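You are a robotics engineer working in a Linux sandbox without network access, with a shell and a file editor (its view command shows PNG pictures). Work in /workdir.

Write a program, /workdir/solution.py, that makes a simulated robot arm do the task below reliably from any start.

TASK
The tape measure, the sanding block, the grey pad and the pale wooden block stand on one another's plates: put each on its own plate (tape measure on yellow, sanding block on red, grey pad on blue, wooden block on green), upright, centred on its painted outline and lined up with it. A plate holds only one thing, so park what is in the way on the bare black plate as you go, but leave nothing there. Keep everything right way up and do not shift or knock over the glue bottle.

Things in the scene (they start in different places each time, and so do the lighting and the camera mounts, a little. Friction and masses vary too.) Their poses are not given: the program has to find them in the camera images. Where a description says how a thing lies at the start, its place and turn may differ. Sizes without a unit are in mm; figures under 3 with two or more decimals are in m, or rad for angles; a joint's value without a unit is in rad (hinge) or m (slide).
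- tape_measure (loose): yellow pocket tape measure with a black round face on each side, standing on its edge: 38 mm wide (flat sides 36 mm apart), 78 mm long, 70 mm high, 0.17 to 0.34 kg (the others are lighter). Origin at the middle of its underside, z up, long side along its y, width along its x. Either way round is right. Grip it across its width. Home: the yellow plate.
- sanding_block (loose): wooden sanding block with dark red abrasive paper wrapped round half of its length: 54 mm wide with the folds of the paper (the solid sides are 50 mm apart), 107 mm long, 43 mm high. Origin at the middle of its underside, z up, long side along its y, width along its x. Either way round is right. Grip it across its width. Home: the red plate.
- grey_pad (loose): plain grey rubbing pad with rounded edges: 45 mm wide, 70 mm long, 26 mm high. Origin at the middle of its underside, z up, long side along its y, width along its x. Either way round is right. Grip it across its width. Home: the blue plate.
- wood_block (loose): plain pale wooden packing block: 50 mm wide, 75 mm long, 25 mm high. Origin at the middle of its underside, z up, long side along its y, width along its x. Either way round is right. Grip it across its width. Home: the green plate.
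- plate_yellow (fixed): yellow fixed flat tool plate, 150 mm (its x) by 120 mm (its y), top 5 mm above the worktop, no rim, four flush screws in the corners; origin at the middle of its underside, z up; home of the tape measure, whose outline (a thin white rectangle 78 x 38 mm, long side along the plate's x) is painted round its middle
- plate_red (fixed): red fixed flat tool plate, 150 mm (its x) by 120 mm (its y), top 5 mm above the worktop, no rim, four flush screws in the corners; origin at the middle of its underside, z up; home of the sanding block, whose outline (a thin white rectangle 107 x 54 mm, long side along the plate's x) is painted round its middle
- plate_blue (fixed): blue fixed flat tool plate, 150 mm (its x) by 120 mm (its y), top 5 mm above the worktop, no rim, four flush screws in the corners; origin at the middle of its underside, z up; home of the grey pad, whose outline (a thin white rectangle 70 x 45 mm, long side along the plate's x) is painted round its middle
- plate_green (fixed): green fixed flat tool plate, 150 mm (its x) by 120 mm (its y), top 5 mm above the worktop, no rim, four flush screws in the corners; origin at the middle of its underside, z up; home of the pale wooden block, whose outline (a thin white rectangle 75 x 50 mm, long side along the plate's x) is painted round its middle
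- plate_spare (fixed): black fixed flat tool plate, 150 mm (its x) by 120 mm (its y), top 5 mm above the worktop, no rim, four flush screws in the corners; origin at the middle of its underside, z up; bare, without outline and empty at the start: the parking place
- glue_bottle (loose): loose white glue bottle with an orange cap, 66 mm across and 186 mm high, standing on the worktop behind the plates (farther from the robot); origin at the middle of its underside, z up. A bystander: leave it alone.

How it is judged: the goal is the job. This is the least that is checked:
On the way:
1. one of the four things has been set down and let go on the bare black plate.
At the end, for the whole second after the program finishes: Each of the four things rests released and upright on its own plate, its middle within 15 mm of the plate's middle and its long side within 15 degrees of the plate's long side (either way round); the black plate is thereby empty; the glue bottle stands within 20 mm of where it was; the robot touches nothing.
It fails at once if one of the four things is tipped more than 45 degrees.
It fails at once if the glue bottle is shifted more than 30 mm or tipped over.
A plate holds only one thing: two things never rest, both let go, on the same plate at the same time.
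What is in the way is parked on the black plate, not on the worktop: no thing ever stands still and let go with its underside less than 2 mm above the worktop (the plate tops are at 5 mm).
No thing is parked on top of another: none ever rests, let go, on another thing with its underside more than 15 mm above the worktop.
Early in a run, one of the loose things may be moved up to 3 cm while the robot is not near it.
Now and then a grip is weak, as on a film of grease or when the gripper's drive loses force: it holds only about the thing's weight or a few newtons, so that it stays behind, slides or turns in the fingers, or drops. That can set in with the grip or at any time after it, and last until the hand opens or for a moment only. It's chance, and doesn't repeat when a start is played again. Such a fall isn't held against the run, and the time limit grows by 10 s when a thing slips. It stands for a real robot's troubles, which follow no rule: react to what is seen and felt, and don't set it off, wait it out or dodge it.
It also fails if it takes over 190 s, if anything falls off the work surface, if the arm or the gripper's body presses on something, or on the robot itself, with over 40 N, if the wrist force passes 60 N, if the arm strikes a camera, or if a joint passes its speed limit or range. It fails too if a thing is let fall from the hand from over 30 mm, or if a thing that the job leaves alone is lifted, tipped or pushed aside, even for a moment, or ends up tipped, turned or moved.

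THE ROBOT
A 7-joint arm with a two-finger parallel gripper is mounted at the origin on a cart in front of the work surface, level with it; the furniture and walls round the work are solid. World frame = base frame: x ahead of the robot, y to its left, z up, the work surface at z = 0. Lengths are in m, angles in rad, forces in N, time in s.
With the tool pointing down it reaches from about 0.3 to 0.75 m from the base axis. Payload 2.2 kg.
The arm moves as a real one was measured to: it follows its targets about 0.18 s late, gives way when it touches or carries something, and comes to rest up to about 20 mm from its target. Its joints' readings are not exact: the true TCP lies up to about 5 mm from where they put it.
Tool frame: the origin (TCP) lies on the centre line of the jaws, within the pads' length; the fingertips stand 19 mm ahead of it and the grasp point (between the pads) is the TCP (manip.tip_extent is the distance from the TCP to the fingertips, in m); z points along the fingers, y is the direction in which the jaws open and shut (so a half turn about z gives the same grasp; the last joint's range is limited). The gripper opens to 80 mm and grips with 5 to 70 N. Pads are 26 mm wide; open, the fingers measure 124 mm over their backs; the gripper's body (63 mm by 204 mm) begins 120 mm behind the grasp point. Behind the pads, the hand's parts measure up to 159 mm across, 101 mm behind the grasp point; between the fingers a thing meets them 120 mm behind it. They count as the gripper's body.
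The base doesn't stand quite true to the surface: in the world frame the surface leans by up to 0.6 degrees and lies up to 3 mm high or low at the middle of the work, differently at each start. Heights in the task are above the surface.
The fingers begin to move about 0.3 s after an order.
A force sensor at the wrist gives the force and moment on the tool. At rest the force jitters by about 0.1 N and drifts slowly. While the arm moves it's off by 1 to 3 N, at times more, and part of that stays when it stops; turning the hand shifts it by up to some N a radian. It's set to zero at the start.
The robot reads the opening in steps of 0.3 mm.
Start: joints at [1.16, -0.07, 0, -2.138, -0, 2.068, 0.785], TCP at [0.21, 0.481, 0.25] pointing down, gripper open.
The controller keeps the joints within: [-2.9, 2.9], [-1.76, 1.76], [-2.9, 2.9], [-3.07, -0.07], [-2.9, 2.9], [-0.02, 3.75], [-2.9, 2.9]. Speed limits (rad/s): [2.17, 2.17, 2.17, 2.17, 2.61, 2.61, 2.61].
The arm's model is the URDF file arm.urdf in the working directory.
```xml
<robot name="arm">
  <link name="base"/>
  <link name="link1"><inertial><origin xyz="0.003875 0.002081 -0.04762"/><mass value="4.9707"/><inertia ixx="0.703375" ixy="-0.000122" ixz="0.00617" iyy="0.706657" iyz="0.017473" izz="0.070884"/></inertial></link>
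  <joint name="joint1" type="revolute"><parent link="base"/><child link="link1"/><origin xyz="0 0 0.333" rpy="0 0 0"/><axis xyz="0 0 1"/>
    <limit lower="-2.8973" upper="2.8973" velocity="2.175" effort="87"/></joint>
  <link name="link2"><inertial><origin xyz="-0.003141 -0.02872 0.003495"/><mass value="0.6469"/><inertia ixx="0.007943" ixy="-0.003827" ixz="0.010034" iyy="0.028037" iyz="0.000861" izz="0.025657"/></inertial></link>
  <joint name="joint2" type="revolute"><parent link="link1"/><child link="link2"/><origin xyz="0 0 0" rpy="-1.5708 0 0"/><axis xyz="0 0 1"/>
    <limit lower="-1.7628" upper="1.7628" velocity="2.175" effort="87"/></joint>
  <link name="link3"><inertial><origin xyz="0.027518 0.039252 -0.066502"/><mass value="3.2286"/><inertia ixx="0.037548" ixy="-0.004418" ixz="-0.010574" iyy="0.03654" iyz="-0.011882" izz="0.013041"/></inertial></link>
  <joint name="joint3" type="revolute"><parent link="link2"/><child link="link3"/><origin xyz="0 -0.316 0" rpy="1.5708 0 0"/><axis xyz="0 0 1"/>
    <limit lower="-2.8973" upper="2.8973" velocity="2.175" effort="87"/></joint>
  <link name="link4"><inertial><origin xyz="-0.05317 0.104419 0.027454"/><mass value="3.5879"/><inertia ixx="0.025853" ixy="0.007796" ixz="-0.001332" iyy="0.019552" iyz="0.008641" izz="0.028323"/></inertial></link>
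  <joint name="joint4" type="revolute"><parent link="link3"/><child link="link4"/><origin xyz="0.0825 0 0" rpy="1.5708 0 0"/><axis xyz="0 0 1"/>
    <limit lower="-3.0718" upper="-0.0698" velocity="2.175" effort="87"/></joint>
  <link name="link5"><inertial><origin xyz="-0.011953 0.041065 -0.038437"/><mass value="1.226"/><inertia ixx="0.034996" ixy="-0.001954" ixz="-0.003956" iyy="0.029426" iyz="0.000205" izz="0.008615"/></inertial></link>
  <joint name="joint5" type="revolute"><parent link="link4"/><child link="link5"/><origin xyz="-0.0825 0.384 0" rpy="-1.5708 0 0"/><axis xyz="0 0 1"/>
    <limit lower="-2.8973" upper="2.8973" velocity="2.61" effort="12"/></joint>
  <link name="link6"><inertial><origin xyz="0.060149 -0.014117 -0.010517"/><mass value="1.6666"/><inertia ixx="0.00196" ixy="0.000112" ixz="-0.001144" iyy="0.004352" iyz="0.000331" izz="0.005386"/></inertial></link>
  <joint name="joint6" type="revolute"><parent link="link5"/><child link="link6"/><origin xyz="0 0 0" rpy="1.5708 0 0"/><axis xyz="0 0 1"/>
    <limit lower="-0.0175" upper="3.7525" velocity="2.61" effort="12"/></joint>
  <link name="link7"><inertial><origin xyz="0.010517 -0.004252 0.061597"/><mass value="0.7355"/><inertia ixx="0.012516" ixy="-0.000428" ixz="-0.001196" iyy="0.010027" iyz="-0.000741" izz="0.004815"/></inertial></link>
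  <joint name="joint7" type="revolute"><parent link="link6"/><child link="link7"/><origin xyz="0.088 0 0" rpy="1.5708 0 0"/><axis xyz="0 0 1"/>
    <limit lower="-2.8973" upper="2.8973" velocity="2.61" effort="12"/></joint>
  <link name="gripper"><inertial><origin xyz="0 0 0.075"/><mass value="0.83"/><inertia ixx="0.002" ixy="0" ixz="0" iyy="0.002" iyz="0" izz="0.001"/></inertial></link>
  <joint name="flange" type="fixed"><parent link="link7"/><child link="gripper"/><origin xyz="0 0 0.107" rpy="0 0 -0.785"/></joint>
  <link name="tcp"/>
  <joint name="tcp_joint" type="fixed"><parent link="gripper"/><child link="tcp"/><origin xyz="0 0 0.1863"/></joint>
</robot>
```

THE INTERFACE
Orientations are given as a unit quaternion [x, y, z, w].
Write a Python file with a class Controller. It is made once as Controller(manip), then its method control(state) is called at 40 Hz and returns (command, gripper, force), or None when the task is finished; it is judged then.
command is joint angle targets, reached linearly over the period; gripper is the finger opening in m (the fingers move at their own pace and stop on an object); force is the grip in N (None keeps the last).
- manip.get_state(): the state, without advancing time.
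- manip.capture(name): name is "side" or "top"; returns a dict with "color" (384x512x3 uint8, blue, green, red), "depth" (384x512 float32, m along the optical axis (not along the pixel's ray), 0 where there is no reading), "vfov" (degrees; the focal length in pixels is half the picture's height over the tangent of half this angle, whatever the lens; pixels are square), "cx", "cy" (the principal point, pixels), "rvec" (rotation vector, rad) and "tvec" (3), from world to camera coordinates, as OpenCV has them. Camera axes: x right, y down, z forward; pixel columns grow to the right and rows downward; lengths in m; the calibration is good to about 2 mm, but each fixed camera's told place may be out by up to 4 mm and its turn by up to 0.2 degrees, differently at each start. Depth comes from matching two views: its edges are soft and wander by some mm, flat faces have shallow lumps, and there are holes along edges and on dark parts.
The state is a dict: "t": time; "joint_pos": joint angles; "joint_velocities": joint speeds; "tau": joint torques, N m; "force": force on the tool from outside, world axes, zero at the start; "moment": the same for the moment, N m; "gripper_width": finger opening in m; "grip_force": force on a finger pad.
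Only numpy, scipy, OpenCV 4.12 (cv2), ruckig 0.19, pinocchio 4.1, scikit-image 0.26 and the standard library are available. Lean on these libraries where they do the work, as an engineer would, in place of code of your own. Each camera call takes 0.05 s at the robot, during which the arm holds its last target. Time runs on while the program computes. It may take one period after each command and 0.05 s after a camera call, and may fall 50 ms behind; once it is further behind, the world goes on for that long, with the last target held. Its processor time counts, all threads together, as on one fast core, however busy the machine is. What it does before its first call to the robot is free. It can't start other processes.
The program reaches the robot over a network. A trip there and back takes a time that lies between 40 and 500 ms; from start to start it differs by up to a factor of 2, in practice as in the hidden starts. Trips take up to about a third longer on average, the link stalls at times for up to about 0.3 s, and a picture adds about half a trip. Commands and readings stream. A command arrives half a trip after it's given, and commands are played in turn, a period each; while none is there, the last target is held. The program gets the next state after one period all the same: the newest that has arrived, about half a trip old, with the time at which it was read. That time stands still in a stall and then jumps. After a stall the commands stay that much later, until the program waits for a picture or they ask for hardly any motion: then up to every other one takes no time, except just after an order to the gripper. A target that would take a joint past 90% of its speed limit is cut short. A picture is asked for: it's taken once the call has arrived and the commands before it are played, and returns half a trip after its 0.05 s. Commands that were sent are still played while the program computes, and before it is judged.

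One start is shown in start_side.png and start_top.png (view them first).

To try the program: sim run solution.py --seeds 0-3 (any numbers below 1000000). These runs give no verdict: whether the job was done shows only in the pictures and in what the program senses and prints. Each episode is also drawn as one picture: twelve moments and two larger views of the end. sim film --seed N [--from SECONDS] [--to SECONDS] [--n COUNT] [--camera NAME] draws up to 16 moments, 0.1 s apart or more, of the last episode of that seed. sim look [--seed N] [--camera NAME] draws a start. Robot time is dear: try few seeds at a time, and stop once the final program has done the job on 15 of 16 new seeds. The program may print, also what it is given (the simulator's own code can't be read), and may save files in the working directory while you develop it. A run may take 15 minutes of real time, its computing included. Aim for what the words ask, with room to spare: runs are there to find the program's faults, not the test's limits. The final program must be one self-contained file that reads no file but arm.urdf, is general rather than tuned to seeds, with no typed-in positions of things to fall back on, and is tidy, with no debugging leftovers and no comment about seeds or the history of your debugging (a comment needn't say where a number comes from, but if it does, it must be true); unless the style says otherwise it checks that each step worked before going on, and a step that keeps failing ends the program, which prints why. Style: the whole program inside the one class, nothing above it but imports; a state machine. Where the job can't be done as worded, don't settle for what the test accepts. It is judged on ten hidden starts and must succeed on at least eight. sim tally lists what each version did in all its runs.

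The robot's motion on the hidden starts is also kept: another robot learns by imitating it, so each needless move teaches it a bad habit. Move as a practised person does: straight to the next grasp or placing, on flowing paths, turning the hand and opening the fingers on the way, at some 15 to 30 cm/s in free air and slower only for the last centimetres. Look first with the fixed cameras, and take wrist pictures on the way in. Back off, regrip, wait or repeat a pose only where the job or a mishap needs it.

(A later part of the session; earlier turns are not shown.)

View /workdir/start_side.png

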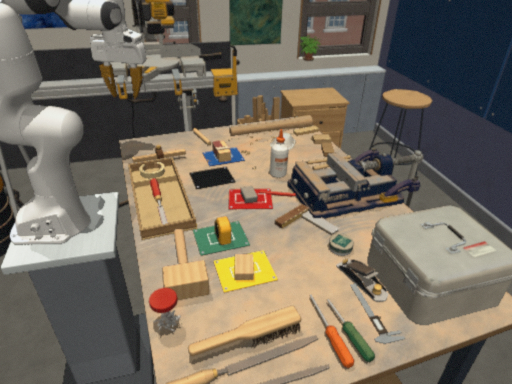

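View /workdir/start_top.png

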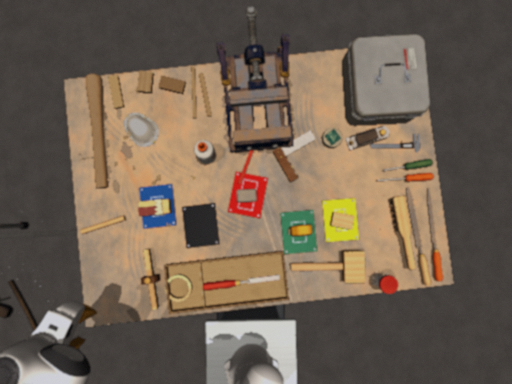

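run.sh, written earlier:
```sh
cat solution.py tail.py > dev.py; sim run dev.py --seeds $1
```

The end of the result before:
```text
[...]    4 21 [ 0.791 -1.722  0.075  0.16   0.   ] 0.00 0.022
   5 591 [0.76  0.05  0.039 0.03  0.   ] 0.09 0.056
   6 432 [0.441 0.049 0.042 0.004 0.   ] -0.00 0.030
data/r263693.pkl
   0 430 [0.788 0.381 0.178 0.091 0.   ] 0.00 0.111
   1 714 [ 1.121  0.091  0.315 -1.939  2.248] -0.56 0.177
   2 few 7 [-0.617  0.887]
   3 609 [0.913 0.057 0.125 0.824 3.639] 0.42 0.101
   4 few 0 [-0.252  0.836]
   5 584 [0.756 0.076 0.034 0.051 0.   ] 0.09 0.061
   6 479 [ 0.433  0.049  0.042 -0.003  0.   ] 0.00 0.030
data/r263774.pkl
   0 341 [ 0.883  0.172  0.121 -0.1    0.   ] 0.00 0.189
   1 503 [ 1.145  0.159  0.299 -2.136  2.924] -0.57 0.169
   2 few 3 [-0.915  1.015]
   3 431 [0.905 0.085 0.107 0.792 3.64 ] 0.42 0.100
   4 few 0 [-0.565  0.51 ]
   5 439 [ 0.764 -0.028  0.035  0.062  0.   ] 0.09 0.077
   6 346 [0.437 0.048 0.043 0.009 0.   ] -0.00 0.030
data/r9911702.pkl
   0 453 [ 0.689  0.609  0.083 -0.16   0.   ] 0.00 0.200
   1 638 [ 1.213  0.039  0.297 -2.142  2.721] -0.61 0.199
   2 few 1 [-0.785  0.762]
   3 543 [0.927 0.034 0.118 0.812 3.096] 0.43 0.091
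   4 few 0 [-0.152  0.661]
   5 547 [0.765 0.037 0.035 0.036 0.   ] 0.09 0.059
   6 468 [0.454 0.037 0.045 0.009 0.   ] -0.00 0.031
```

```bash
cd /workdir; cat > e7.py <<'E'
from ed import *
rep('''    FRICTION = np.array([0.65, 1.0, 0, 0.85, 0, 0.68, 0.42])
    TORQUE_BIAS = np.array([0, -1.9, 0, 0.85, 0, 0, 0])
    TRIM_GAIN = 2.5
''','''    FRICTION = np.array([0.74, 1.05, 0.6, 0.86, 0.5, 0.70, 0.41])
    # What the URDF leaves out: rotor inertias, a mass at the hand, constant torques.
    ROTOR_INERTIA = np.array([0.15, 0.31, 0.15, 0.115, 0.04, 0.037, 0.043])
    EXTRA_MASS = 0.3
    TORQUE_BIAS = np.array([0, -0.35, 0, -0.46, 0, -0.22, 0])
    # Feedback on the distance from the path: proportional, integral (1/s), and against sticking (1/s).
    PATH_GAIN, TRIM_GAIN, UNSTICK_GAIN = 0.5, 1.0, 5.0
''')
sub_method('_update_trim','''
    def _path_error(self):
        """The hand's distance from its recent path, which needs no knowledge of the delay."""
        self.history.append(self.goal)
        if len(self.history) < 8 or self.state not in ("approach", "carry", "touch_down", "withdraw"):
            return np.zeros(6)
        recent, scale = np.array(self.history)[:-4], np.array([1, 1, 1, 0.1])
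        steps, away = np.diff(recent, axis=0) * scale, (self.hand - recent[:-1]) * scale
        along = np.clip(np.sum(steps * away, axis=1) / (np.sum(steps**2, axis=1) + 1e-12), 0, 1)[:, None]
        k = np.argmin(np.linalg.norm(away - along * steps, axis=1))
        error = self._pose_error(recent[k] + along[k] * steps[k] / scale, self.hand[:3], self.hand_rotation)
        if self.state == "touch_down":
            error[2] = 0
        return np.clip(error, -self.ERROR_BOUND, self.ERROR_BOUND)
''')
rep('''        self._update_trim()
''','''        self.error += 0.4 * (self._path_error() * self.fresh - self.error)
        self.trim = np.clip(self.trim + self.TRIM_GAIN * self.DT * self.error,
                            -3 * self.ERROR_BOUND, 3 * self.ERROR_BOUND)
''')
rep('''        torque = (inertial + damping @ dq + self.FRICTION * np.tanh(dq / 0.02) + self.TORQUE_BIAS
                  + 9.81 * self.load * tcp[2])
        command = q + np.linalg.solve(stiffness, torque) + np.linalg.pinv(tcp) @ self.trim
''','''        inverse = np.linalg.pinv(tcp)
        friction = self.FRICTION * np.tanh((dq + self.UNSTICK_GAIN * inverse @ self.error) / 0.02)
        weight = 9.81 * (self.EXTRA_MASS + self.load) * tcp[2] + self.TORQUE_BIAS
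        torque = inertial + self.ROTOR_INERTIA * ddq + damping @ dq + friction + weight
        command = q + np.linalg.solve(stiffness, torque) + inverse @ (self.trim + self.PATH_GAIN * self.error)
''')
rep("self.trim = np.zeros(6)","self.error, self.trim = np.zeros(6), np.zeros(6)")
rep("UNSTICK_GAIN = 0.5, 1.0, 5.0\n","UNSTICK_GAIN = 0.5, 1.0, 5.0\n    ERROR_BOUND = np.repeat([0.005, 0.015], 3)\n")
E
python3 e7.py; cat > plant.py <<'E'
from tp import *
import pinocchio as pin,sys
from collections import deque
from types import SimpleNamespace as NS
m=M();m.d=pickle.load(open('data/g01_955.pkl','rb'))
def run(gains,delay,seed=0):
    c=Controller(m);c._survey();c.PATH_GAIN,c.TRIM_GAIN,c.UNSTICK_GAIN=gains;rng=np.random.default_rng(seed)
    Mo=c.model;D=Mo.createData();q=np.array([1.16,-.063,0,-2.1376,0,2.068,.785]);v=np.zeros(7)
    FR=np.array([.8,1.14,.8,.92,.75,.76,.44]);Kq=np.diag([40,30,50,25,35,25,10.]);Dq=np.diag([4.4,6.1,5,5.1,3,2.05,1.04]);AR=np.diag(c.ROTOR_INERTIA)
    pipe=deque([q.copy()]*delay);prev=q.copy();t=0;E=[];dev=[]
    def step(mass):
        nonlocal q,v,prev,t
        c._sense(dict(t=t,joint_pos=q,gripper_width=0,grip_force=0,force=np.zeros(3)));pipe.append(c._servo());cmd=pipe.popleft()
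        J=pin.computeFrameJacobian(Mo,D,q,c.flange_frame,pin.LOCAL_WORLD_ALIGNED);K=Kq+J.T*c.FLANGE_STIFFNESS@J;B=Dq+J.T*c.FLANGE_DAMPING@J
        Mm=pin.crba(Mo,D,q);Mm=np.triu(Mm)+np.triu(Mm,1).T+AR;h=.005;A=Mm+h*B;W=np.linalg.inv(A)
        ext=pin.nonLinearEffects(Mo,D,q,v).copy();ext=ext-pin.computeGeneralizedGravity(Mo,D,q)+J[2]*9.81*(.3+mass)+c.TORQUE_BIAS*1.2
        for k in range(5):
            u=W@(Mm@v+h*(K@(prev+(cmd-prev)*(k+1)/5-q)-ext));f=np.zeros(7)
            for it in range(4):
                for j in range(7):
                    n=np.clip(f[j]-u[j]/W[j,j],-FR[j]*h,FR[j]*h);u=u+W[:,j]*(n-f[j]);f[j]=n
            v=u;q=q+h*v
        prev=cmd;t+=.025;dev.append(np.linalg.norm(c.error[:3]))
    c.state='approach';step(0)
    for i in range(12):
        end=np.array([rng.uniform(.45,.62),rng.uniform(-.38,.35),.035,rng.uniform(-.2,.2)+1.57*(1-i%2)]);mass=0
        job=NS(thing=c.things['tape measure'],headroom=0,gripped=c.goal) if i%2 else None
        if job: mass=rng.uniform(.17,.34)
        c.load_goal=.25*(i%2);c.state='carry';c._travel(end,job)
        while len(c.path)>(22 if job else 0): step(mass)
        for k in range(3): step(mass)
        E.append((c.hand-end)[:3]*[1e3,1e3,1e3*(1-i%2)]);c.path.clear();c.state='grip'
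        for k in range(25): step(mass)
    E=np.array(E);return np.sqrt((E**2).mean(0)),abs(E).max(0),np.percentile(dev,90)*1e3
for g in [(0,2.5,0),(0,1,0),(.5,1,0),(.5,1,5),(.5,1,10),(.3,.7,5),(.8,1,5),(.5,2,5),(0,1,10)]:
    print(g,*run(g,5),'|',*run(g,9))
E
OMP_NUM_THREADS=1 python3 plant.py
```

```text
(0, 2.5, 0) [1.2 1.5 1.2] [2.4 3.  3.4] 3.293086060335814 | [1.6 1.7 0.9] [3.3 4.  1.9] 3.648114525998986
(0, 1, 0) [0.5 0.7 0.8] [0.9 1.2 1.3] 1.7111314205730013 | [0.4 0.7 0.4] [0.8 1.1 0.8] 1.7911519758226366
(0.5, 1, 0) [0.6 0.5 1. ] [0.9 1.  1.7] 1.710588929590159 | [0.6 0.7 0.4] [1.1 1.3 0.9] 1.9547952242810447
(0.5, 1, 5) [0.5 0.4 0.9] [0.9 0.8 1.6] 1.6034554621922423 | [0.6 0.6 0.4] [1.1 1.1 0.8] 1.8339331667656387
(0.5, 1, 10) [0.4 0.3 0.9] [1.  0.7 1.6] 1.5129090966348433 | [0.4 0.4 0.4] [0.9 0.6 0.8] 1.8050100804626912
(0.3, 0.7, 5) [0.4 0.4 0.9] [0.8 0.8 1.6] 1.5617302215086373 | [0.5 0.5 0.3] [0.9 0.8 0.7] 1.7247842844428134
(0.8, 1, 5) [0.6 0.4 0.9] [1.1 0.7 1.7] 1.6436862937451946 | [0.7 0.5 0.4] [1.3 0.9 1.1] 2.169387099677282
(0.5, 2, 5) [0.6 0.5 1.2] [1.1 1.1 2.6] 1.8056709570231302 | [0.6 0.8 0.6] [1.2 1.8 1.7] 2.3059446752415917
(0, 1, 10) [0.4 0.4 0.8] [1.  0.9 1.4] 1.5917860377362407 | [0.5 0.5 0.3] [0.9 1.  0.6] 1.7197243538945906
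```

```bash
cd /workdir; cp solution.py sol_dbg.py; cat > e8.py <<'E'
from ed import *
import re
s=open('solution.py').read();s=re.sub(r'\n *self\.dbg.*','',s);open('solution.py','w').write(s)
rep('''    # Feedback on the distance from the path: proportional, integral (1/s), and against sticking (1/s).
    PATH_GAIN, TRIM_GAIN, UNSTICK_GAIN = 0.5, 1.0, 5.0
''','''    # Feedback on the distance from the path (1/s): an integral trim, and a nudge for sticking joints.
    TRIM_GAIN, UNSTICK_GAIN = 0.9, 10.0
''')
rep("inverse @ (self.trim + self.PATH_GAIN * self.error)","inverse @ self.trim")
rep("np.radians(8))","np.radians(10))")
rep("TURN = (1.4,","TURN = (1.5,")
rep("MAX_ATTEMPTS = 5","MAX_ATTEMPTS = 6")
rep('''    A mishap leads through `back_off` and `search` to `choose` again. When nothing is left to
    move, `withdraw` and `inspect` confirm the result.
''','''    A grip that weakens as the lift begins leads through `set_back` to `grip` again; any other
    mishap leads through `back_off`, `withdraw` and `inspect` to `choose`. When nothing is left
    to move, `withdraw` and `inspect` confirm the result.
''')
rep("    EARLY = 12.0","    UNSEEN = -1.0  # `seen_at` of a thing that has not been seen since it was handled\n    EARLY = 12.0")
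rep('''        self.job = SimpleNamespace(thing=thing, plate=transfer[1], headroom=0.0, peek=thing.seen_at < self.EARLY)
''','''        self.job = SimpleNamespace(thing=thing, plate=transfer[1], peek=thing.seen_at < self.EARLY,
                                   headroom=0.0, failed=False, weakened=False)
''')
rep('''        if np.linalg.norm(miss[:2]) < 0.003 and miss[2] < 0.008 and self.width > self.OPEN - 0.004:
''','''        centred = np.linalg.norm(miss[:2]) < (0.003 if self.idle < 0.4 else 0.006)
        if centred and miss[2] < 0.008 and self.width > self.OPEN - 0.004:
''')
rep("abs(self.width - thing.jaw) < 0.006","-0.008 < self.width - thing.jaw < 0.005")
rep('''        miss = self.hand - job.place
''','''        if self.grip_force < 0.5 * self.GRIP_FORCE:
            if not job.weakened:
                self._report(f"the grip on the {job.thing.name} has weakened")
            job.weakened = True
            if np.all(np.abs(self.goal - job.gripped) < (0.01, 0.01, 0.03, 0.1)):
                return "set_back"
        miss = self.hand - job.place
''')
rep('''    def _state_lift_clear(''','''    def _state_set_back(self):
        """Lowers a barely lifted thing again and opens, to take a new grip."""
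        job, thing = self.job, self.job.thing
        if self.ticks == 0:
            self.load_goal = 0.0
            self._brake()
            self._shift(np.r_[job.grasp[:2], job.gripped[2], job.grasp[3]])
        if self._lost(job):
            return self._mishap(f"the {thing.name} slipped from the fingers", lost=True)
        if self.hand[2] - job.gripped[2] < 0.005 and self.goal[2] - job.gripped[2] < 0.003:
            self.opening = self.OPEN
        if self.width > job.width + 0.008 and not self.path:
            if thing.attempts >= self.MAX_ATTEMPTS:
                return self._give_up(f"the grip on the {thing.name} keeps failing")
            thing.attempts += 1
            return "grip"
        return self._mishap(f"the {thing.name} did not go back down") if self.now - self.since > 2.5 else None

    def _state_lift_clear(''')
rep("thing.seen_at, thing.last_job = 0.0, job","thing.seen_at, thing.last_job = self.UNSEEN, None if job.weakened else job")
sub_method('_state_back_off','''
    def _state_back_off(self):
        """Stops after a mishap and frees the fingers."""
        thing = self.job.thing
        if self.ticks == 0:
            self.opening, self.load_goal = self.OPEN, 0.0
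            self._brake()
        if not self.path and (thing.pose is None or self.width > thing.jaw + 0.01):
            return "withdraw"
        return self._give_up("the gripper does not open") if self.now - self.since > 3.0 else None
''')
rep('''        unsure = [thing.name for thing in self.things.values()
                  if thing.seen_at < (self.now if thing is self.job.thing else 1e-9)]
''','''        unsure = [thing.name for thing in self.things.values() if thing.seen_at == self.UNSEEN
                  or (thing.seen_at < self.now and not self._hidden(view, thing))]
''')
rep("if thing.pose is None or thing.seen_at < self.now:","if thing.pose is None or (thing.seen_at < self.now and not self._hidden(view, thing)):")
rep('''        self.job.thing.last_job = None
        if lost:
            self.job.thing.pose, self.job.lost_at = None, self.hand[:2] - self.hand_offset
''','''        job = self.job
        job.failed, job.thing.last_job, job.thing.seen_at = True, None, self.UNSEEN
        if lost:
            job.thing.pose, job.lost_at = None, self.hand[:2] - self.hand_offset
''')
rep("job.gripped[2] + self._overlap(job.thing))","job.gripped[2] + self._overlap(job.thing) + 0.008)")
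rep('''        elif any(thing.pose is None for thing in self.things.values()):
''','''        elif self.job.failed:  # any thing could now be standing next to the fingers
''')
rep('''                    self._learn_offset(thing, pose, (0.0015, 0.0015))
                    thing.pose, thing.seen_at = pose, self.now
''','''                    self._learn_offset(thing, pose, np.full(2, 0.003 if thing.round_top else 0.0018))
                    thing.pose, thing.seen_at = self._blend(thing.pose, pose), self.now
''')
rep('''    def _look_from_side(''','''    def _blend(self, known, seen):
        """A new sighting, averaged with what was known wherever the two agree."""
        shift, turn = seen[:2] - known[:2], self._turn(seen[2] - known[2])
        shift *= 0.5 if np.linalg.norm(shift) < 0.004 else 1
        turn *= 0.5 if abs(turn) < np.radians(10) else 1
        return np.r_[known[:2] + shift, self._turn(known[2] + turn)]

    def _hidden(self, view, thing):
        """Whether the robot covers part of the place where a thing is thought to be."""
        grid = np.array(list(product((-0.5, 0, 0.5), (-0.5, 0, 0.5), (1,)))) * thing.size
        pixels, depths = self._project(view, self._placed(grid, thing.pose))
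        return np.any(self._sample(view.depth, pixels[:, None], cv2.INTER_NEAREST)[:, 0] < depths - 0.08)

    def _look_from_side(''')
rep("thing.pose = np.r_[self._held_place(job, job.released), job.released[3]]","thing.pose = np.r_[self._held_place(job, job.released), self._turn(job.released[3])]")
rep('''        s.dbg4=None; super()._learn_offset(t,p,n)
''','''        j=t.last_job; s.dbg4=None if j is None else (t.name,(p[:2]-s._held_place(j,j.released))*1e3,57*s._turn(p[2]-j.released[3]));super()._learn_offset(t,p,n)
''','tail.py')
rep("'lift_clear']","'lift_clear','set_back']",'rp.py')
E
python3 e8.py; sh run.sh 5-8
```

```text
seed 5: ran (43.92 s, 0.17 s of it while the program computed)
  peaks (forces smoothed over 0.04 s; joint_speed as a share of its limit): {'wrist_N': 6.4, 'joint_speed': 0.73}
  printed:
      0.00 s  taking the sanding block to the black plate
      2.64 s     side sanding block [-1.8 -6.  -0.9]
      7.47 s  taking the grey pad to the blue plate
      9.28 s     side grey pad [-0.6 -2.  -2.6]
     10.45 s     learn sanding block [0.  1.2] 0.0 -> [ 0.8 -1. ]
     14.13 s  taking the sanding block to the red plate
     16.75 s     learn grey pad [-2.4 -1.8] -0.0 -> [1.1 0.3]
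     20.35 s  taking the tape measure to the black plate
     23.18 s     learn sanding block [ 1.2 -0.6] 2.9 -> [1.1 0.4]
     27.32 s  taking the wooden block to the green plate
     30.02 s     learn tape measure [3.  2.4] -0.1 -> [ 0.5 -0.3]
     33.53 s  taking the tape measure to the yellow plate
     35.81 s     learn wooden block [-6.   1.2] 0.4 -> [ 3.3 -2.4]
     35.81 s     look: wooden block moved [-6.   1.2  0.2]
     42.31 s     learn tape measure [2.4 0.6] -0.9 -> [ 3.2 -2.6]
     42.31 s  the tape measure is home: 2.9 mm and 0.5 degrees off
     42.31 s  the sanding block is home: 2.2 mm and 2.3 degrees off
     42.31 s  the grey pad is home: 2.6 mm and 0.3 degrees off
     42.31 s  the wooden block is home: 6.1 mm and 3.0 degrees off
    log 1036565
seed 6: ran (49.0 s, 0.17 s of it while the program computed)
  peaks (forces smoothed over 0.04 s; joint_speed as a share of its limit): {'wrist_N': 6.42, 'joint_speed': 0.71}
  printed:
      0.00 s  taking the wooden block to the black plate
      2.50 s     side wooden block [ 1.2 -4.   1.8]
      7.32 s  taking the sanding block to the red plate
      9.37 s     side sanding block [ 0.  -1.  -2.8]
     10.39 s     learn wooden block [-2.4  1.8] -0.6 -> [ 2.7 -1.1]
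     14.24 s  taking the wooden block to the green plate
     16.44 s     learn sanding block [ 0.6 -0.6] -1.1 -> [ 2.2 -0.9]
     20.57 s  taking the tape measure to the black plate
     23.08 s     learn wooden block [ 0.  -1.2] -0.9 -> [ 1.8 -0.3]
     28.02 s  taking the grey pad to the blue plate
     32.25 s     learn tape measure [-3.  0.] 2.6 -> [2.6 0. ]
     36.30 s  taking the tape measure to the yellow plate
     39.67 s     learn grey pad [2.4 0. ] 0.8 -> [1.4 0.5]
     47.45 s     learn tape measure [3.  1.2] -1.1 -> [1.3 0.1]
     47.45 s  the tape measure is home: 2.4 mm and 0.6 degrees off
     47.45 s  the sanding block is home: 0.8 mm and 1.5 degrees off
     47.45 s  the grey pad is home: 3.3 mm and 1.2 degrees off
     47.45 s  the wooden block is home: 0.6 mm and 0.6 degrees off
    log 1036698
seed 7: ran (46.85 s, 0.18 s of it while the program computed)
  peaks (forces smoothed over 0.04 s; joint_speed as a share of its limit): {'wrist_N': 6.65, 'joint_speed': 0.73}
  printed:
      0.00 s  taking the grey pad to the black plate
      2.18 s     side grey pad [-1.2 -5.   1.8]
      6.66 s  taking the tape measure to the yellow plate
      8.73 s     side tape measure [ 1.8  8.  -3.5]
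      9.88 s     learn grey pad [-4.2  1.2] 1.6 -> [ 2.3 -1.8]
      9.88 s     look: grey pad moved [-4.2  1.2  0.8]
     10.79 s  the grip on the tape measure has weakened
     17.62 s  taking the grey pad to the blue plate
     22.66 s  the grip on the grey pad has weakened
     23.69 s  taking the wooden block to the black plate
     29.75 s  taking the sanding block to the red plate
     33.17 s     learn wooden block [1.2 0. ] 1.3 -> [ 1.7 -1.7]
     37.11 s  taking the wooden block to the green plate
     39.13 s     learn sanding block [-0.6  0. ] 0.3 -> [ 1.9 -1.8]
     45.35 s     learn wooden block [3.6 1.2] -0.8 -> [ 1.8 -1.9]
     45.35 s  the tape measure is home: 3.3 mm and 1.6 degrees off
     45.35 s  the sanding block is home: 1.5 mm and 0.4 degrees off
     45.35 s  the grey pad is home: 3.2 mm and 2.4 degrees off
     45.35 s  the wooden block is home: 3.2 mm and 0.4 degrees off
    log 1036915
seed 8: ran (48.3 s, 0.49 s of it while the program computed)
  peaks (forces smoothed over 0.04 s; joint_speed as a share of its limit): {'wrist_N': 8.32, 'joint_speed': 0.7}
  printed:
      0.00 s  taking the grey pad to the black plate
      2.20 s     side grey pad [-0.6  3.  -3.2]
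      7.38 s  taking the sanding block to the red plate
      9.47 s     side sanding block [ 0.   1.  -0.2]
     10.53 s     learn grey pad [-1.8  1.8] 0.0 -> [ 2.5 -1.1]
     15.15 s  taking the grey pad to the blue plate
     17.12 s     learn sanding block [-2.4  0.6] -2.7 -> [ 4.  -1.2]
     21.67 s  taking the wooden block to the black plate
     24.09 s     learn grey pad [-1.8  0.6] 0.5 -> [ 4.1 -1.4]
     29.10 s  taking the tape measure to the yellow plate
     31.60 s     learn wooden block [0.6 0. ] -1.1 -> [ 3.7 -1.3]
     35.81 s  taking the wooden block to the green plate
     39.11 s     learn tape measure [2.4 0. ] 3.3 -> [ 3.3 -1. ]
     39.97 s  the grip on the wooden block has weakened
     46.67 s  the tape measure is home: 3.4 mm and 0.5 degrees off
     46.67 s  the sanding block is home: 1.6 mm and 0.2 degrees off
     46.67 s  the grey pad is home: 1.8 mm and 0.6 degrees off
     46.67 s  the wooden block is home: 2.2 mm and 0.0 degrees off
    log 1036734
seed 5 drawn, picture: /workdir/pics/film_37_5.png
seed 6 drawn, picture: /workdir/pics/film_37_6.png
seed 7 drawn, picture: /workdir/pics/film_37_7.png
seed 8 drawn, picture: /workdir/pics/film_37_8.png
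4 run
```

```bash
cd /workdir; python3 rs.py 1036565 1036915; python3 rp.py 1036915 7 26
```

View /workdir/p.png

View /workdir/pics/film_37_7.png

```text
1036565 cpu p50/p99 [  0.0  17.5]
    4.4 grip   [ 0.3  0.6 -0.3  0.0] z 42.0 w 47.6 F [ 0.8 -0.0 -0.3] tilt [-0.0 -0.0]
    6.8 place  [-0.9  0.3  5.7 -0.0] z 38.4 F [-1.2 -1.0  1.1] then [-0.1  0.3  0.3 -0.0] tilt [-0.0  0.0] trim [ 0.8  1.2  0.5]
   11.1 grip   [ 0.3  0.0 -0.2 -0.2] z 32.9 w 42.1 F [ 0.2 -0.1 -0.4] tilt [-0.0  0.0]
   13.5 place  [-0.8 -0.8  5.3 -0.1] z 34.7 F [-1.0 -1.5  1.5] then [ 0.2 -0.3  0.3 -0.1] tilt [-0.2 -0.1] trim [ 1.1  1.3 -0.7]
   17.6 grip   [-0.4 -0.2 -0.1 -0.0] z 39.5 w 47.6 F [-0.5 -1.3  0.1] tilt [-0.0  0.0]
   19.7 place  [ 0.6  0.2  6.7  0.0] z 41.0 F [-0.7 -1.0  1.7] then [ 1.0  0.3  0.2  0.0] tilt [ 0.0  0.0] trim [ 1.6  1.2  0.3]
   24.0 grip   [ 0.3  0.3  0.3 -0.0] z 50.2 w 34.3 F [-0.3 -0.3 -0.4] tilt [-0.0  0.0]
   26.6 place  [ 1.3 -0.0  9.4  0.1] z 51.5 F [-1.2 -1.0  1.7] then [ 1.4 -0.0  0.1  0.1] tilt [ 0.2 -0.0] trim [ 0.6  0.4 -0.3]
   30.6 grip   [-0.3  1.7  0.2  0.1] z 28.6 w 48.0 F [ 0.4 -0.1  0.5] tilt [-0.1  0.1]
   32.9 place  [-0.7 -0.9  5.3  0.4] z 28.8 F [ 0.9 -0.5 -1.3] then [ 0.2 -1.2  0.7  0.4] tilt [ 0.0 -0.0] trim [ 0.8 -0.0  1.3]
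   36.8 grip   [ 0.3  0.3  0.5 -0.0] z 52.1 w 34.7 F [ 1.1 -0.4 -0.1] tilt [-0.0 -0.0]
   39.8 place  [ 0.5  1.2 12.5 -0.0] z 50.4 F [ 0.5 -0.2  0.6] then [ 1.5  0.5 -0.1 -0.0] tilt [-0.1  0.0] trim [ 1.2  0.6 -1.6]
  weak [] [] 0
1036915 cpu p50/p99 [  0.0  14.1]
    3.9 grip   [ 0.1  1.0 -0.4  0.1] z 34.4 w 42.4 F [-0.1  0.1  0.3] tilt [-0.0 -0.0]
    6.1 place  [-0.8 -0.8  4.6 -0.1] z 32.4 F [-0.1 -0.6 -0.5] then [ 0.5 -0.4  0.7 -0.1] tilt [-0.0 -0.0] trim [-0.4  0.9  0.2]
   10.6 grip   [-0.2  0.6  0.1  0.0] z 50.1 w 34.7 F [-0.1  0.1  0.2] tilt [-0.1  0.0]
   13.2 grip   [ 0.3  0.4  1.4  0.0] z 51.5 w 34.0 F [-0.1  0.2  0.6] tilt [-0.0  0.0]
   16.9 place  [ 1.4 -1.0 12.5 -0.2] z 56.5 F [-1.9 -0.4  1.9] then [ 1.5 -0.9  0.1 -0.2] tilt [ 0.1  0.0] trim [ 1.7  0.5  0.7]
   20.4 grip   [-1.0 -0.0  0.4  0.0] z 33.5 w 42.1 F [-1.4  0.2 -0.2] tilt [-0.0 -0.0]
   22.9 place  [-0.6  1.0  8.8  0.0] z 33.4 F [-1.3  0.6 -0.2] then [ 0.2  0.4  0.7  0.1] tilt [ 0.0 -0.0] trim [ 1.3  0.3  0.8]
   26.7 grip   [-0.1 -0.7 -0.1  0.1] z 31.5 w 47.6 F [-0.3  0.2 -0.2] tilt [ 0.1 -0.0]
   29.1 place  [-0.2 -0.2  5.9  0.2] z 32.8 F [-0.7 -1.2  1.4] then [ 1.1  0.3  0.6  0.2] tilt [ 0.0 -0.0] trim [ 0.4  1.1  0.3]
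   33.8 grip   [ 0.2  1.3 -0.5 -0.1] z 36.1 w 47.6 F [-0.2  0.1  0.1] tilt [-0.2  0.1]
   36.5 place  [-0.5 -0.9  5.0  0.1] z 38.1 F [-0.4 -0.8 -0.6] then [ 0.7 -0.9  0.6  0.1] tilt [ 0.0 -0.0] trim [-0.0 -0.0  0.4]
   39.8 grip   [ 0.9 -1.2 -0.0  0.1] z 33.0 w 47.6 F [-0.2 -0.9 -0.4] tilt [-0.0 -0.0]
   43.0 place  [ 0.0  1.8  6.3 -0.0] z 30.1 F [-0.6 -0.3  1.7] then [ 0.9  1.1  0.0 -0.0] tilt [-0.1  0.0] trim [ 1.1  0.7 -0.5]
  weak [(10.78, 22.2)] [(22.71, 4.9)] 4
```

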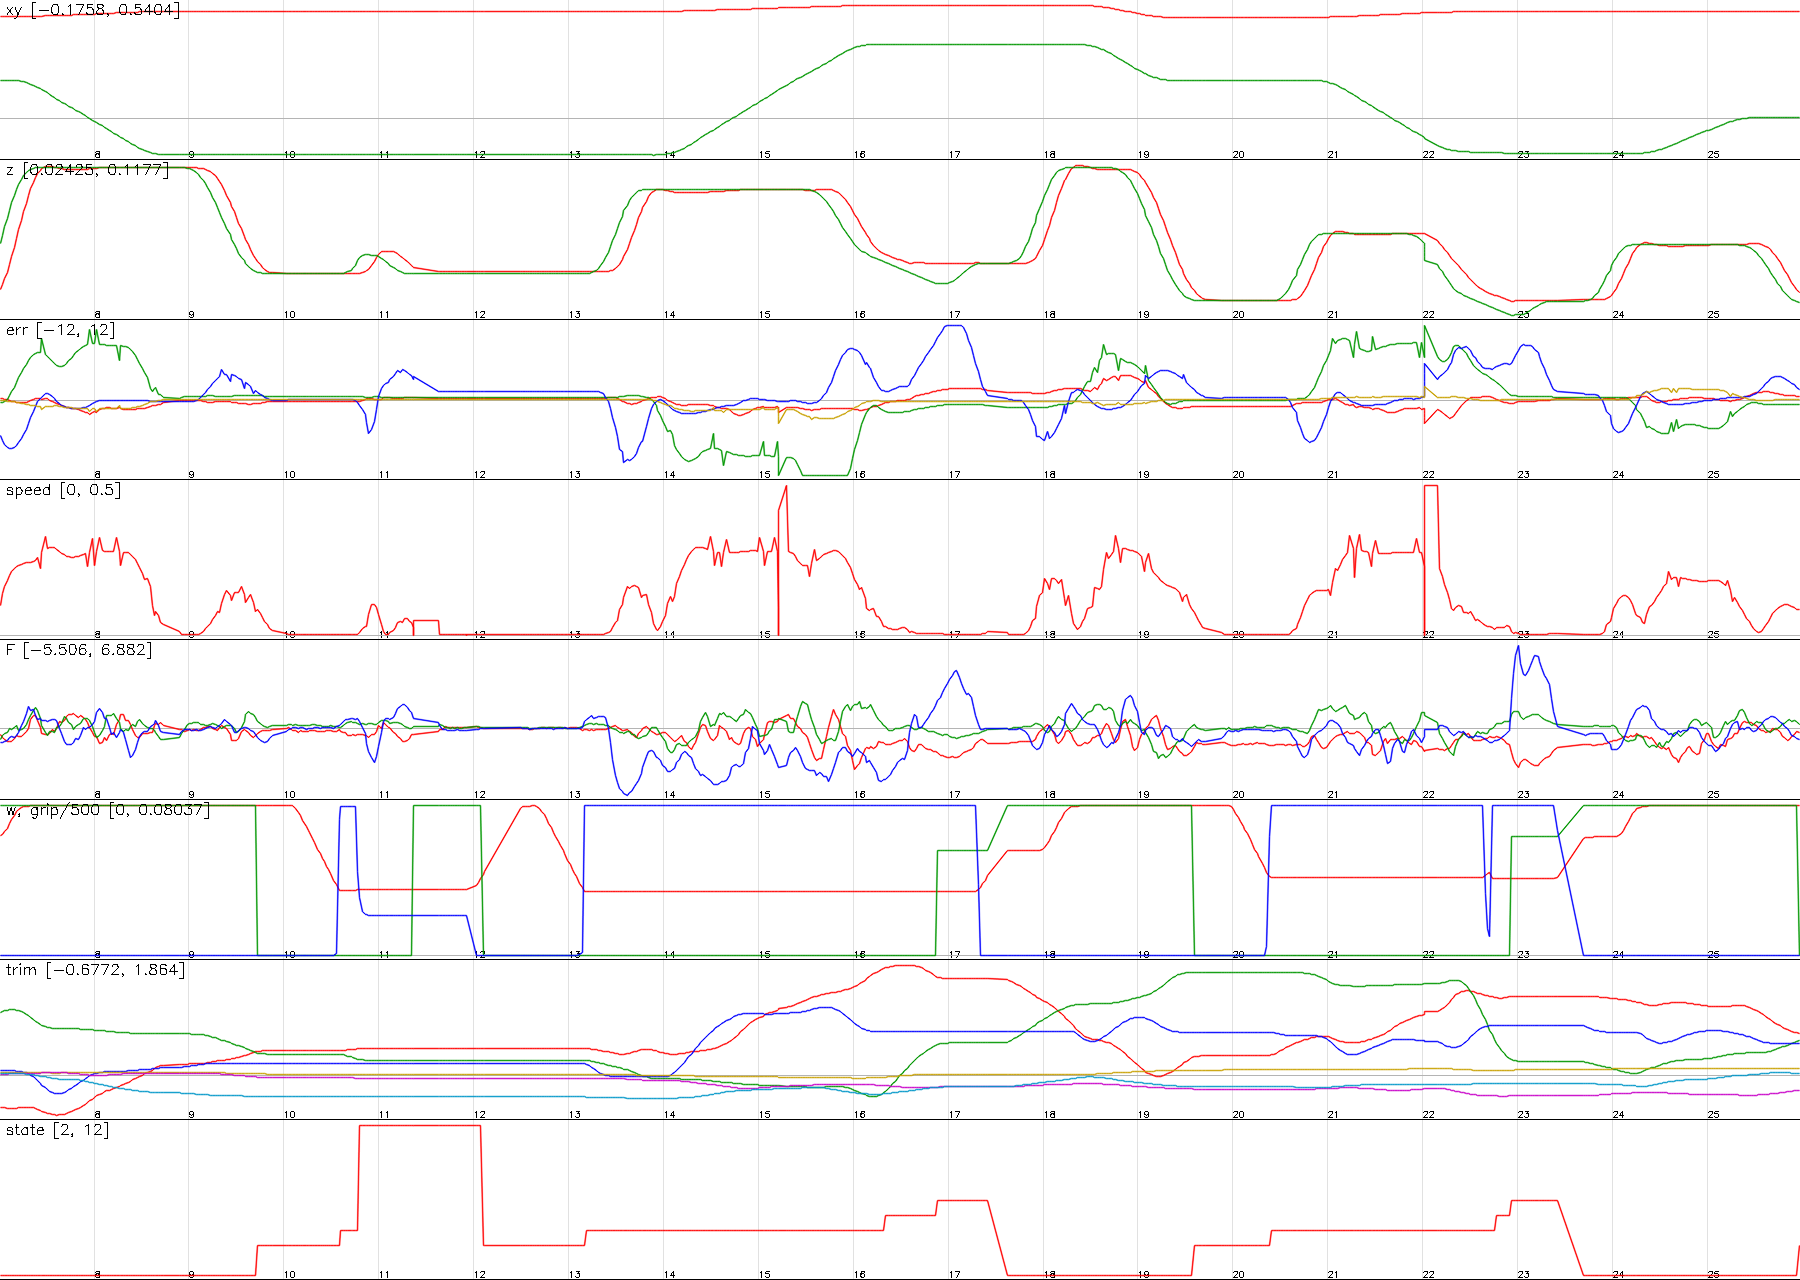

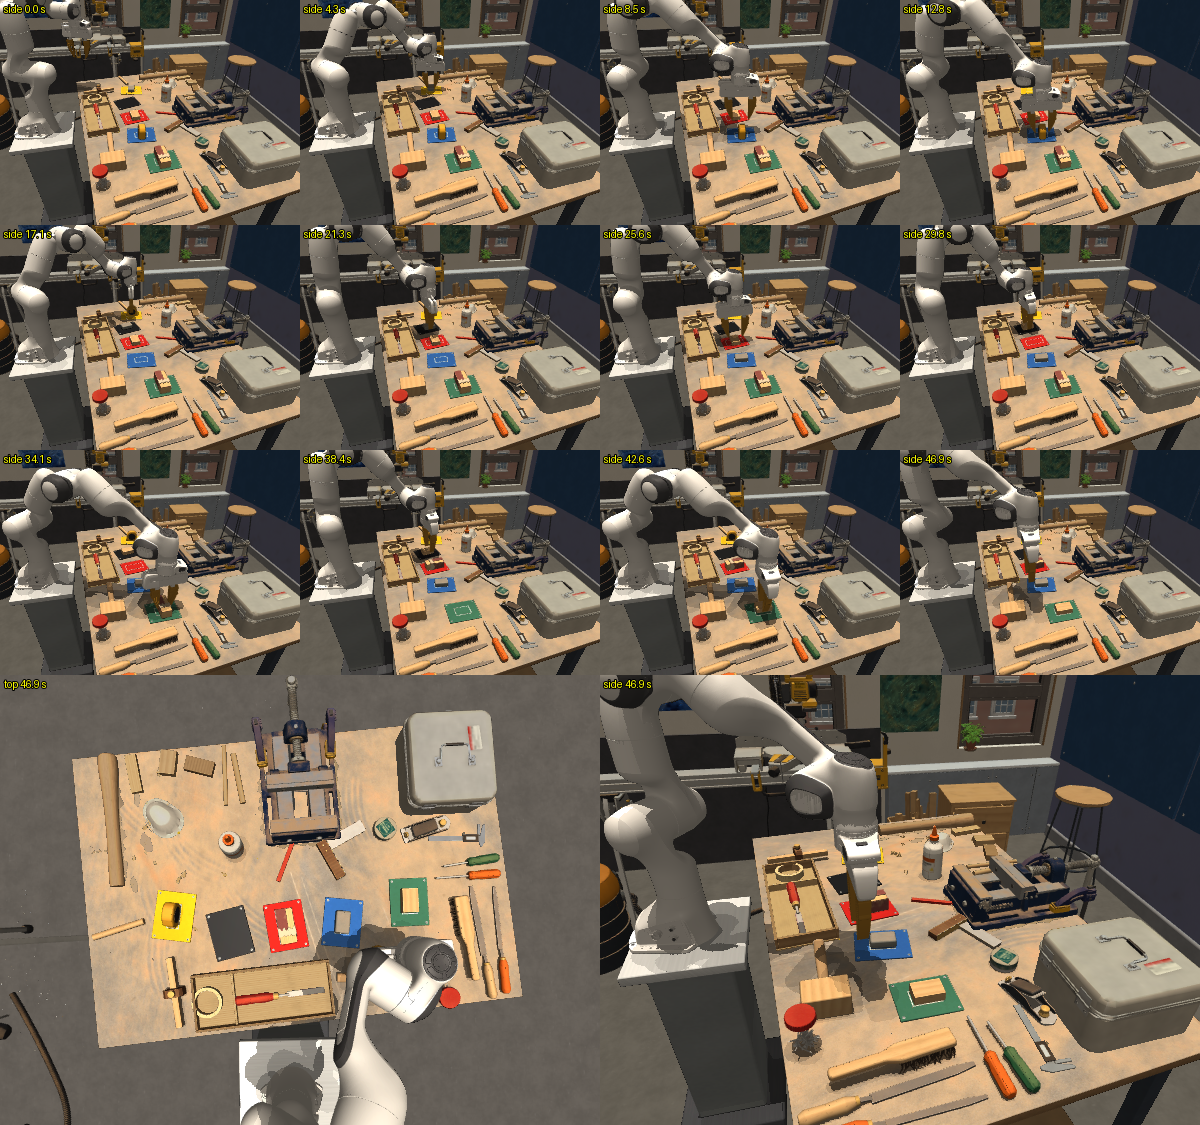

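```bash
cd /workdir; cat > e9.py <<'E'
from ed import *
rep('''        floor[(gone < 0.003) | (left < 0.003)] = -1

        last = end[2] + (self.CREEP_HEIGHT if job else 0.0)
        peak = max(start[2], last + (0.005 if job else 0.0), floor.max())
''','''        last = end[2] + (self.CREEP_HEIGHT if job else 0.0)
        from_end = np.minimum(gone, left)
        floor[from_end < 0.003] = -1
        peak = max(start[2], last + (0.005 if job else 0.0), floor.max() + self.ARCH)
        floor -= 0.012 * np.clip(1 - from_end / 0.03, 0, 1)  # less margin where the hand is slow
''')
rep("    TOP_MARGIN = 0.018\n","    TOP_MARGIN = 0.016\n    ARCH = 0.010  # extra height that lets the corners of a path be rounded\n")
rep("grasp[2] += self._overlap(job.thing) + self.TOP_MARGIN + 0.005","grasp[2] += self._overlap(job.thing) + self.TOP_MARGIN + self.ARCH")
rep("self._overlap(job.thing) + 0.008)","self._overlap(job.thing) + 0.005)")
rep('''        if self.force[2] > 2.0 or self.hand[2] - self.goal[2] > 0.012 or self.idle > 0.2:
            return "release"
        return None
''','''        borne = self.force[2] > 2.0 - 0.5 * 9.81 * job.thing.mass
        if borne or (self.idle > 0.3 and self.hand[2] < job.place[2] + 0.003):
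            return "release"
        return "lift_clear" if self.idle > 1.0 else None
''')
rep('''        if self.width > job.width + 0.008 and not self.path:
            if thing''','''        if self.width > job.width + 0.005 and not self.path:
            if thing''')
rep('''< 0.003:
            self.opening = self.OPEN
''','''< 0.003:
            self.opening = job.width + 0.014
''')
E
python3 e9.py; cat > pv.py <<'E'
from tp import *
from types import SimpleNamespace as NS
m=M();m.d=pickle.load(open('data/g01_955.pkl','rb'));c=Controller(m);c._survey()
c._sense(m.d['st']);im=np.full((1100,1300,3),255,'u1');k=0
def show():
    global k
    P=np.array(c.path);v=np.linalg.norm(np.diff(P[:,:3],axis=0),axis=1)/.025;d=np.r_[0,np.cumsum(np.linalg.norm(np.diff(P[:,:2],axis=0),axis=1))]
    y0=210*(k//2)+200;x0=20+650*(k%2)
    for a,z in zip(d,P[:,2]): cv2.circle(im,(int(x0+a*700),int(y0-z*700)),1,(0,0,0),-1)
    cv2.polylines(im,[np.c_[x0+np.arange(len(v))*3,y0-v*500].astype('i')],False,(0,0,255));cv2.line(im,(x0,y0),(x0+600,y0),(200,)*3);cv2.putText(im,'%.2fs max %.2f'%(len(v)*.025,v.max()),(x0+450,y0-150),0,.5,0);k+=1
for i in range(5):
    c._state_choose();j=c.job;j.grasp=c._grasp(j);c._travel(j.grasp);show();c.goal=j.grasp;j.source=j.thing.pose;j.gripped=j.grasp
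    pl=c._placing(j);c._travel(pl,j);show();c.goal=pl;j.thing.pose=c.plates[j.plate]
cv2.imwrite('a.png',im)
E
python3 pv.py
```

View /workdir/a.png

```text
  0.00 s  taking the wooden block to the black plate
  0.00 s  taking the tape measure to the yellow plate
  0.00 s  taking the grey pad to the blue plate
  0.00 s  taking the sanding block to the red plate
  0.00 s  taking the wooden block to the green plate
```

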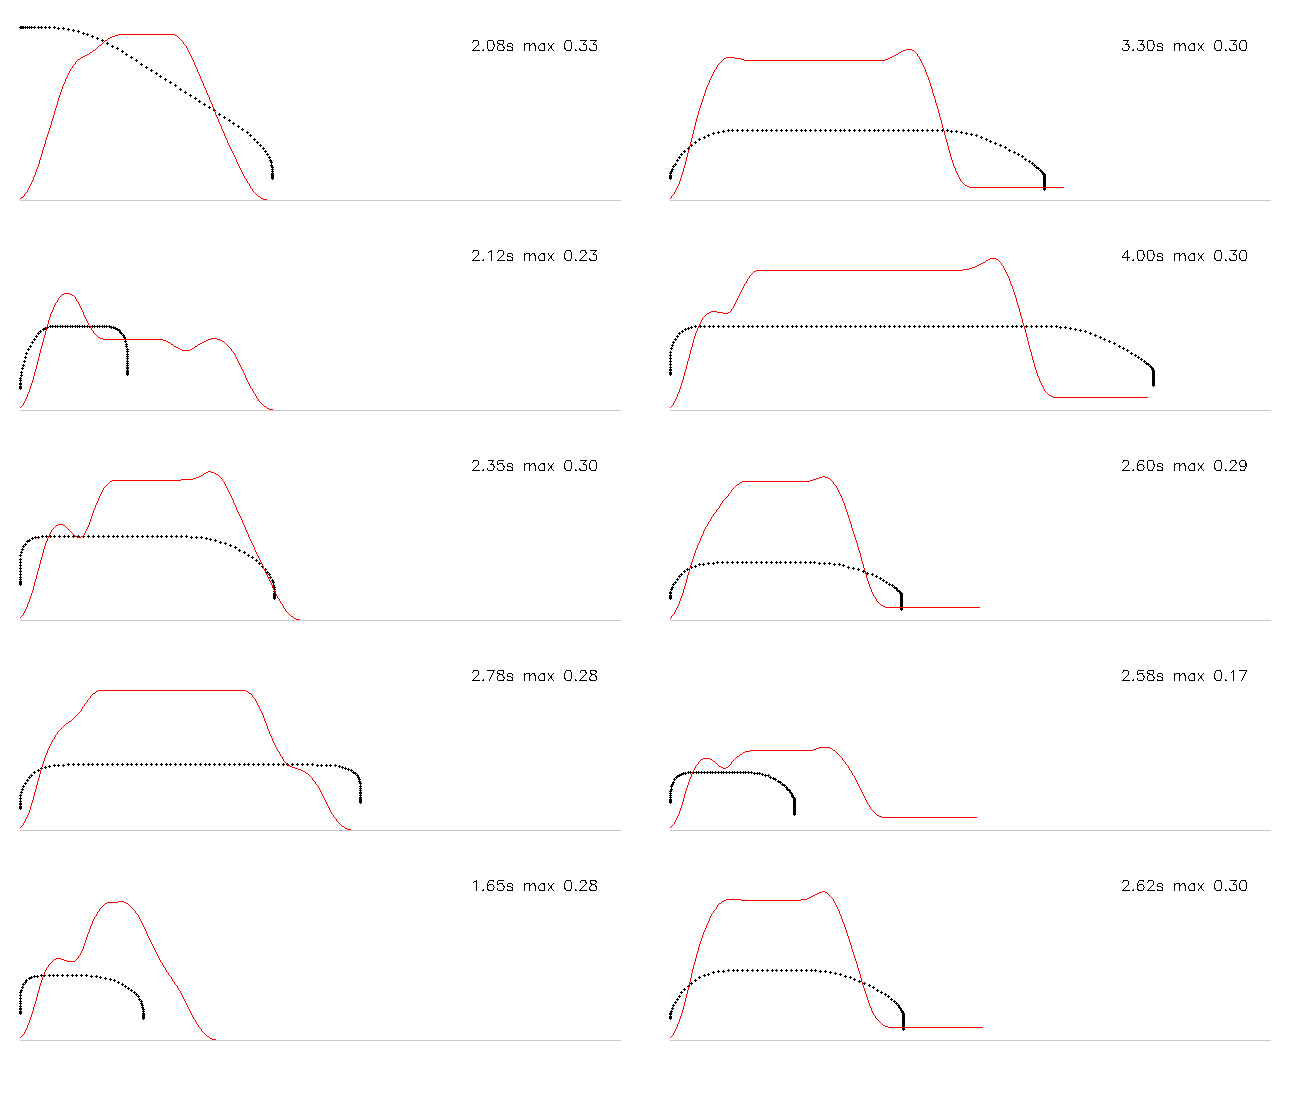

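```bash
cd /workdir; cat > inj.py <<'E'

_D = Controller
class Controller(_D):
    n=0
    def _state_choose(s):
        r=super()._state_choose()
        if r=='approach':
            s.n+=1;t=s.job.thing;u=np.array([np.cos(t.pose[2]),np.sin(t.pose[2])]);w=np.array([-u[1],u[0]])
            d={1:.02*u+.02*w,2:-.028*w,3:.026*w,5:.02*u}.get(s.n)
            if d is not None: t.pose=t.pose+np.r_[d,0];s._report('INJECT %s'%np.round(d*1e3))
        return r
E
cat solution.py tail.py inj.py > devi.py; sim run devi.py --seeds 9; sh run.sh 10-12
```

```text
seed 9: ran (43.62 s)
  peaks (forces smoothed over 0.04 s; joint_speed as a share of its limit): {'wrist_N': 23.02, 'joint_speed': 0.73}
  printed:
      0.00 s  taking the grey pad to the black plate
      0.00 s  INJECT [ 23. -16.]
      2.02 s     side grey pad [-24.    5.   -3.2]
      2.02 s  the grey pad has moved
      7.79 s  taking the tape measure to the yellow plate
      7.79 s  INJECT [28. -3.]
      9.29 s     side tape measure [-28.8  -2.    0.9]
      9.29 s  the tape measure has moved
     10.57 s     learn grey pad [13.8  6. ] 0.6 -> [0. 0.]
     10.57 s     look: grey pad moved [13.8  6.   0.3]
     15.09 s  taking the wooden block to the green plate
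     15.09 s  INJECT [25.  8.]
     16.89 s  the fingers met something on the way in
     18.61 s     learn tape measure [3. 3.] 0.0 -> [-2.6 -0.9]
     18.61 s     look: tape measure moved [3. 3. 0.]
     18.61 s     look: wooden block moved [-21.   -6.   -0.5]
     18.61 s  taking the wooden block to the green plate
     24.07 s  taking the sanding block to the red plate
     24.07 s  INJECT [  1. -20.]
     26.07 s     learn wooden block [3. 3.] -1.3 -> [-3.9 -2.9]
     26.07 s     look: wooden block moved [ 3.   3.  -0.6]
     29.43 s  taking the grey pad to the blue plate
     32.27 s     learn sanding block [21.6  4.8] 1.4 -> [-3.9 -2.9]
     32.27 s     look: sanding block moved [21.6  4.8  0.7]
     35.83 s  taking the sanding block to the red plate
     37.71 s     learn grey pad [-4.2  0. ] 0.5 -> [-3.1 -3.6]
     37.71 s     look: grey pad moved [-4.2  0.   0.2]
     39.34 s  the grip on the sanding block has weakened
     42.06 s  the tape measure is home: 5.7 mm and 1.3 degrees off
     42.06 s  the sanding block is home: 1.7 mm and 0.0 degrees off
     42.06 s  the grey pad is home: 3.8 mm and 0.8 degrees off
     42.06 s  the wooden block is home: 5.1 mm and 1.5 degrees off
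    log 1233569
seed 9 drawn, picture: /workdir/pics/film_38_9.png
1 run
seed 10: ran (41.64 s, 0.24 s of it while the program computed)
  peaks (forces smoothed over 0.04 s; joint_speed as a share of its limit): {'wrist_N': 7.24, 'joint_speed': 0.72}
  printed:
      0.00 s  taking the tape measure to the black plate
      2.74 s     side tape measure [ 1.8  3.  -2.3]
      4.02 s     look: sanding block moved [ 1.8 -5.4  0.5]
      7.72 s     look: sanding block moved [-1.8  6.  -0.2]
      8.02 s  taking the grey pad to the blue plate
      9.69 s     side grey pad [-0.6  0.  -0.9]
     10.73 s     side tape measure None
     14.31 s     learn tape measure [-6.   0.6] 1.3 -> [ 2.8 -1.8]
     14.31 s     look: tape measure moved [-6.   0.6  0.6]
     14.63 s  taking the tape measure to the yellow plate
     16.52 s     learn grey pad [-4.2  1.6] -0.4 -> [ 4.6 -3.3]
     16.52 s     look: grey pad moved [-8.4  3.6 -0.2]
     19.91 s  taking the wooden block to the black plate
     21.81 s     learn tape measure [ 1.8 -2.4] 0.6 -> [ 5.1 -2.6]
     25.23 s     look: sanding block moved [-1.2  4.8 -0.3]
     25.42 s  taking the sanding block to the red plate
     28.19 s     learn wooden block [1.8 0. ] -1.7 -> [ 4.1 -2.9]
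     32.09 s  taking the wooden block to the green plate
     34.30 s     learn sanding block [ 6.  -0.6] -0.0 -> [ 1.4 -3.6]
     34.30 s     look: sanding block moved [ 6.  -0.6 -0. ]
     39.98 s     learn wooden block [3.6 0.6] -3.2 -> [ 1.4 -3.6]
     39.98 s  the tape measure is home: 3.0 mm and 0.0 degrees off
     39.98 s  the sanding block is home: 6.3 mm and 0.3 degrees off
     39.98 s  the grey pad is home: 7.6 mm and 0.0 degrees off
     39.98 s  the wooden block is home: 2.7 mm and 1.6 degrees off
    log 1364996
seed 11: ran (50.18 s, 0.2 s of it while the program computed)
  peaks (forces smoothed over 0.04 s; joint_speed as a share of its limit): {'wrist_N': 6.45, 'joint_speed': 0.73}
  printed:
      0.00 s  taking the grey pad to the black plate
      2.54 s     side grey pad [1.2 3.  1.4]
      5.04 s  the grip on the grey pad has weakened
      7.01 s  taking the tape measure to the yellow plate
     10.77 s     side tape measure [ 0.  -1.  -5.7]
     11.93 s     look: grey pad moved [-4.2  0.6  0.3]
     17.02 s  taking the grey pad to the blue plate
     19.92 s     learn tape measure [-10.2   1.2] -2.1 -> [5.4 1.7]
     19.92 s     look: tape measure moved [-10.2   1.2  -1. ]
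     25.65 s  taking the sanding block to the black plate
     27.82 s     learn grey pad [1.2 2.4] 1.8 -> [6.  0.4]
     32.75 s  taking the wooden block to the green plate
     35.63 s     learn sanding block [-6.  -1.8] 0.4 -> [9.9 0.1]
     35.63 s     look: sanding block moved [-6.  -1.8  0.2]
     39.09 s  taking the sanding block to the red plate
     42.57 s     learn wooden block [3.  1.2] -1.7 -> [8.5 0.1]
     48.57 s     learn sanding block [1.2 0.6] -0.2 -> [8.3 0. ]
     48.57 s  the tape measure is home: 8.2 mm and 2.8 degrees off
     48.57 s  the sanding block is home: 1.9 mm and 0.1 degrees off
     48.57 s  the grey pad is home: 4.6 mm and 1.7 degrees off
     48.57 s  the wooden block is home: 3.4 mm and 1.5 degrees off
    log 1365685
seed 12: ran (43.85 s, 0.34 s of it while the program computed)
  peaks (forces smoothed over 0.04 s; joint_speed as a share of its limit): {'wrist_N': 7.04, 'joint_speed': 0.74}
  printed:
      0.00 s  taking the grey pad to the black plate
      2.57 s     side grey pad [-1.8  0.  -1.8]
      8.41 s  taking the tape measure to the yellow plate
     10.03 s     side tape measure [ 0.6 -5.  -4.5]
     11.18 s     learn grey pad [-3.   4.2] 1.3 -> [-0.1 -3.2]
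     11.18 s     look: grey pad moved [-3.   4.2  0.7]
     15.21 s  taking the grey pad to the blue plate
     18.44 s     learn tape measure [1.2 2.4] 1.9 -> [-0.6 -3.8]
     21.63 s  taking the sanding block to the black plate
     23.71 s     learn grey pad [-1.8  0.6] -0.2 -> [-0.5 -3.9]
     27.72 s  taking the wooden block to the green plate
     29.93 s     learn sanding block [-3.6  0. ] -0.1 -> [ 1.4 -4.4]
     34.26 s  taking the sanding block to the red plate
     37.23 s     learn wooden block [-0.6 -1.2] -0.7 -> [ 1.9 -4. ]
     42.24 s     learn sanding block [-3.   1.8] -0.7 -> [ 1.6 -4.5]
     42.24 s  the tape measure is home: 2.7 mm and 0.8 degrees off
     42.24 s  the sanding block is home: 1.2 mm and 0.2 degrees off
     42.24 s  the grey pad is home: 1.4 mm and 0.2 degrees off
     42.24 s  the wooden block is home: 3.2 mm and 0.1 degrees off
    log 1365207
seed 10 drawn, picture: /workdir/pics/film_41_10.png
seed 11 drawn, picture: /workdir/pics/film_41_11.png
seed 12 drawn, picture: /workdir/pics/film_41_12.png
3 run
```

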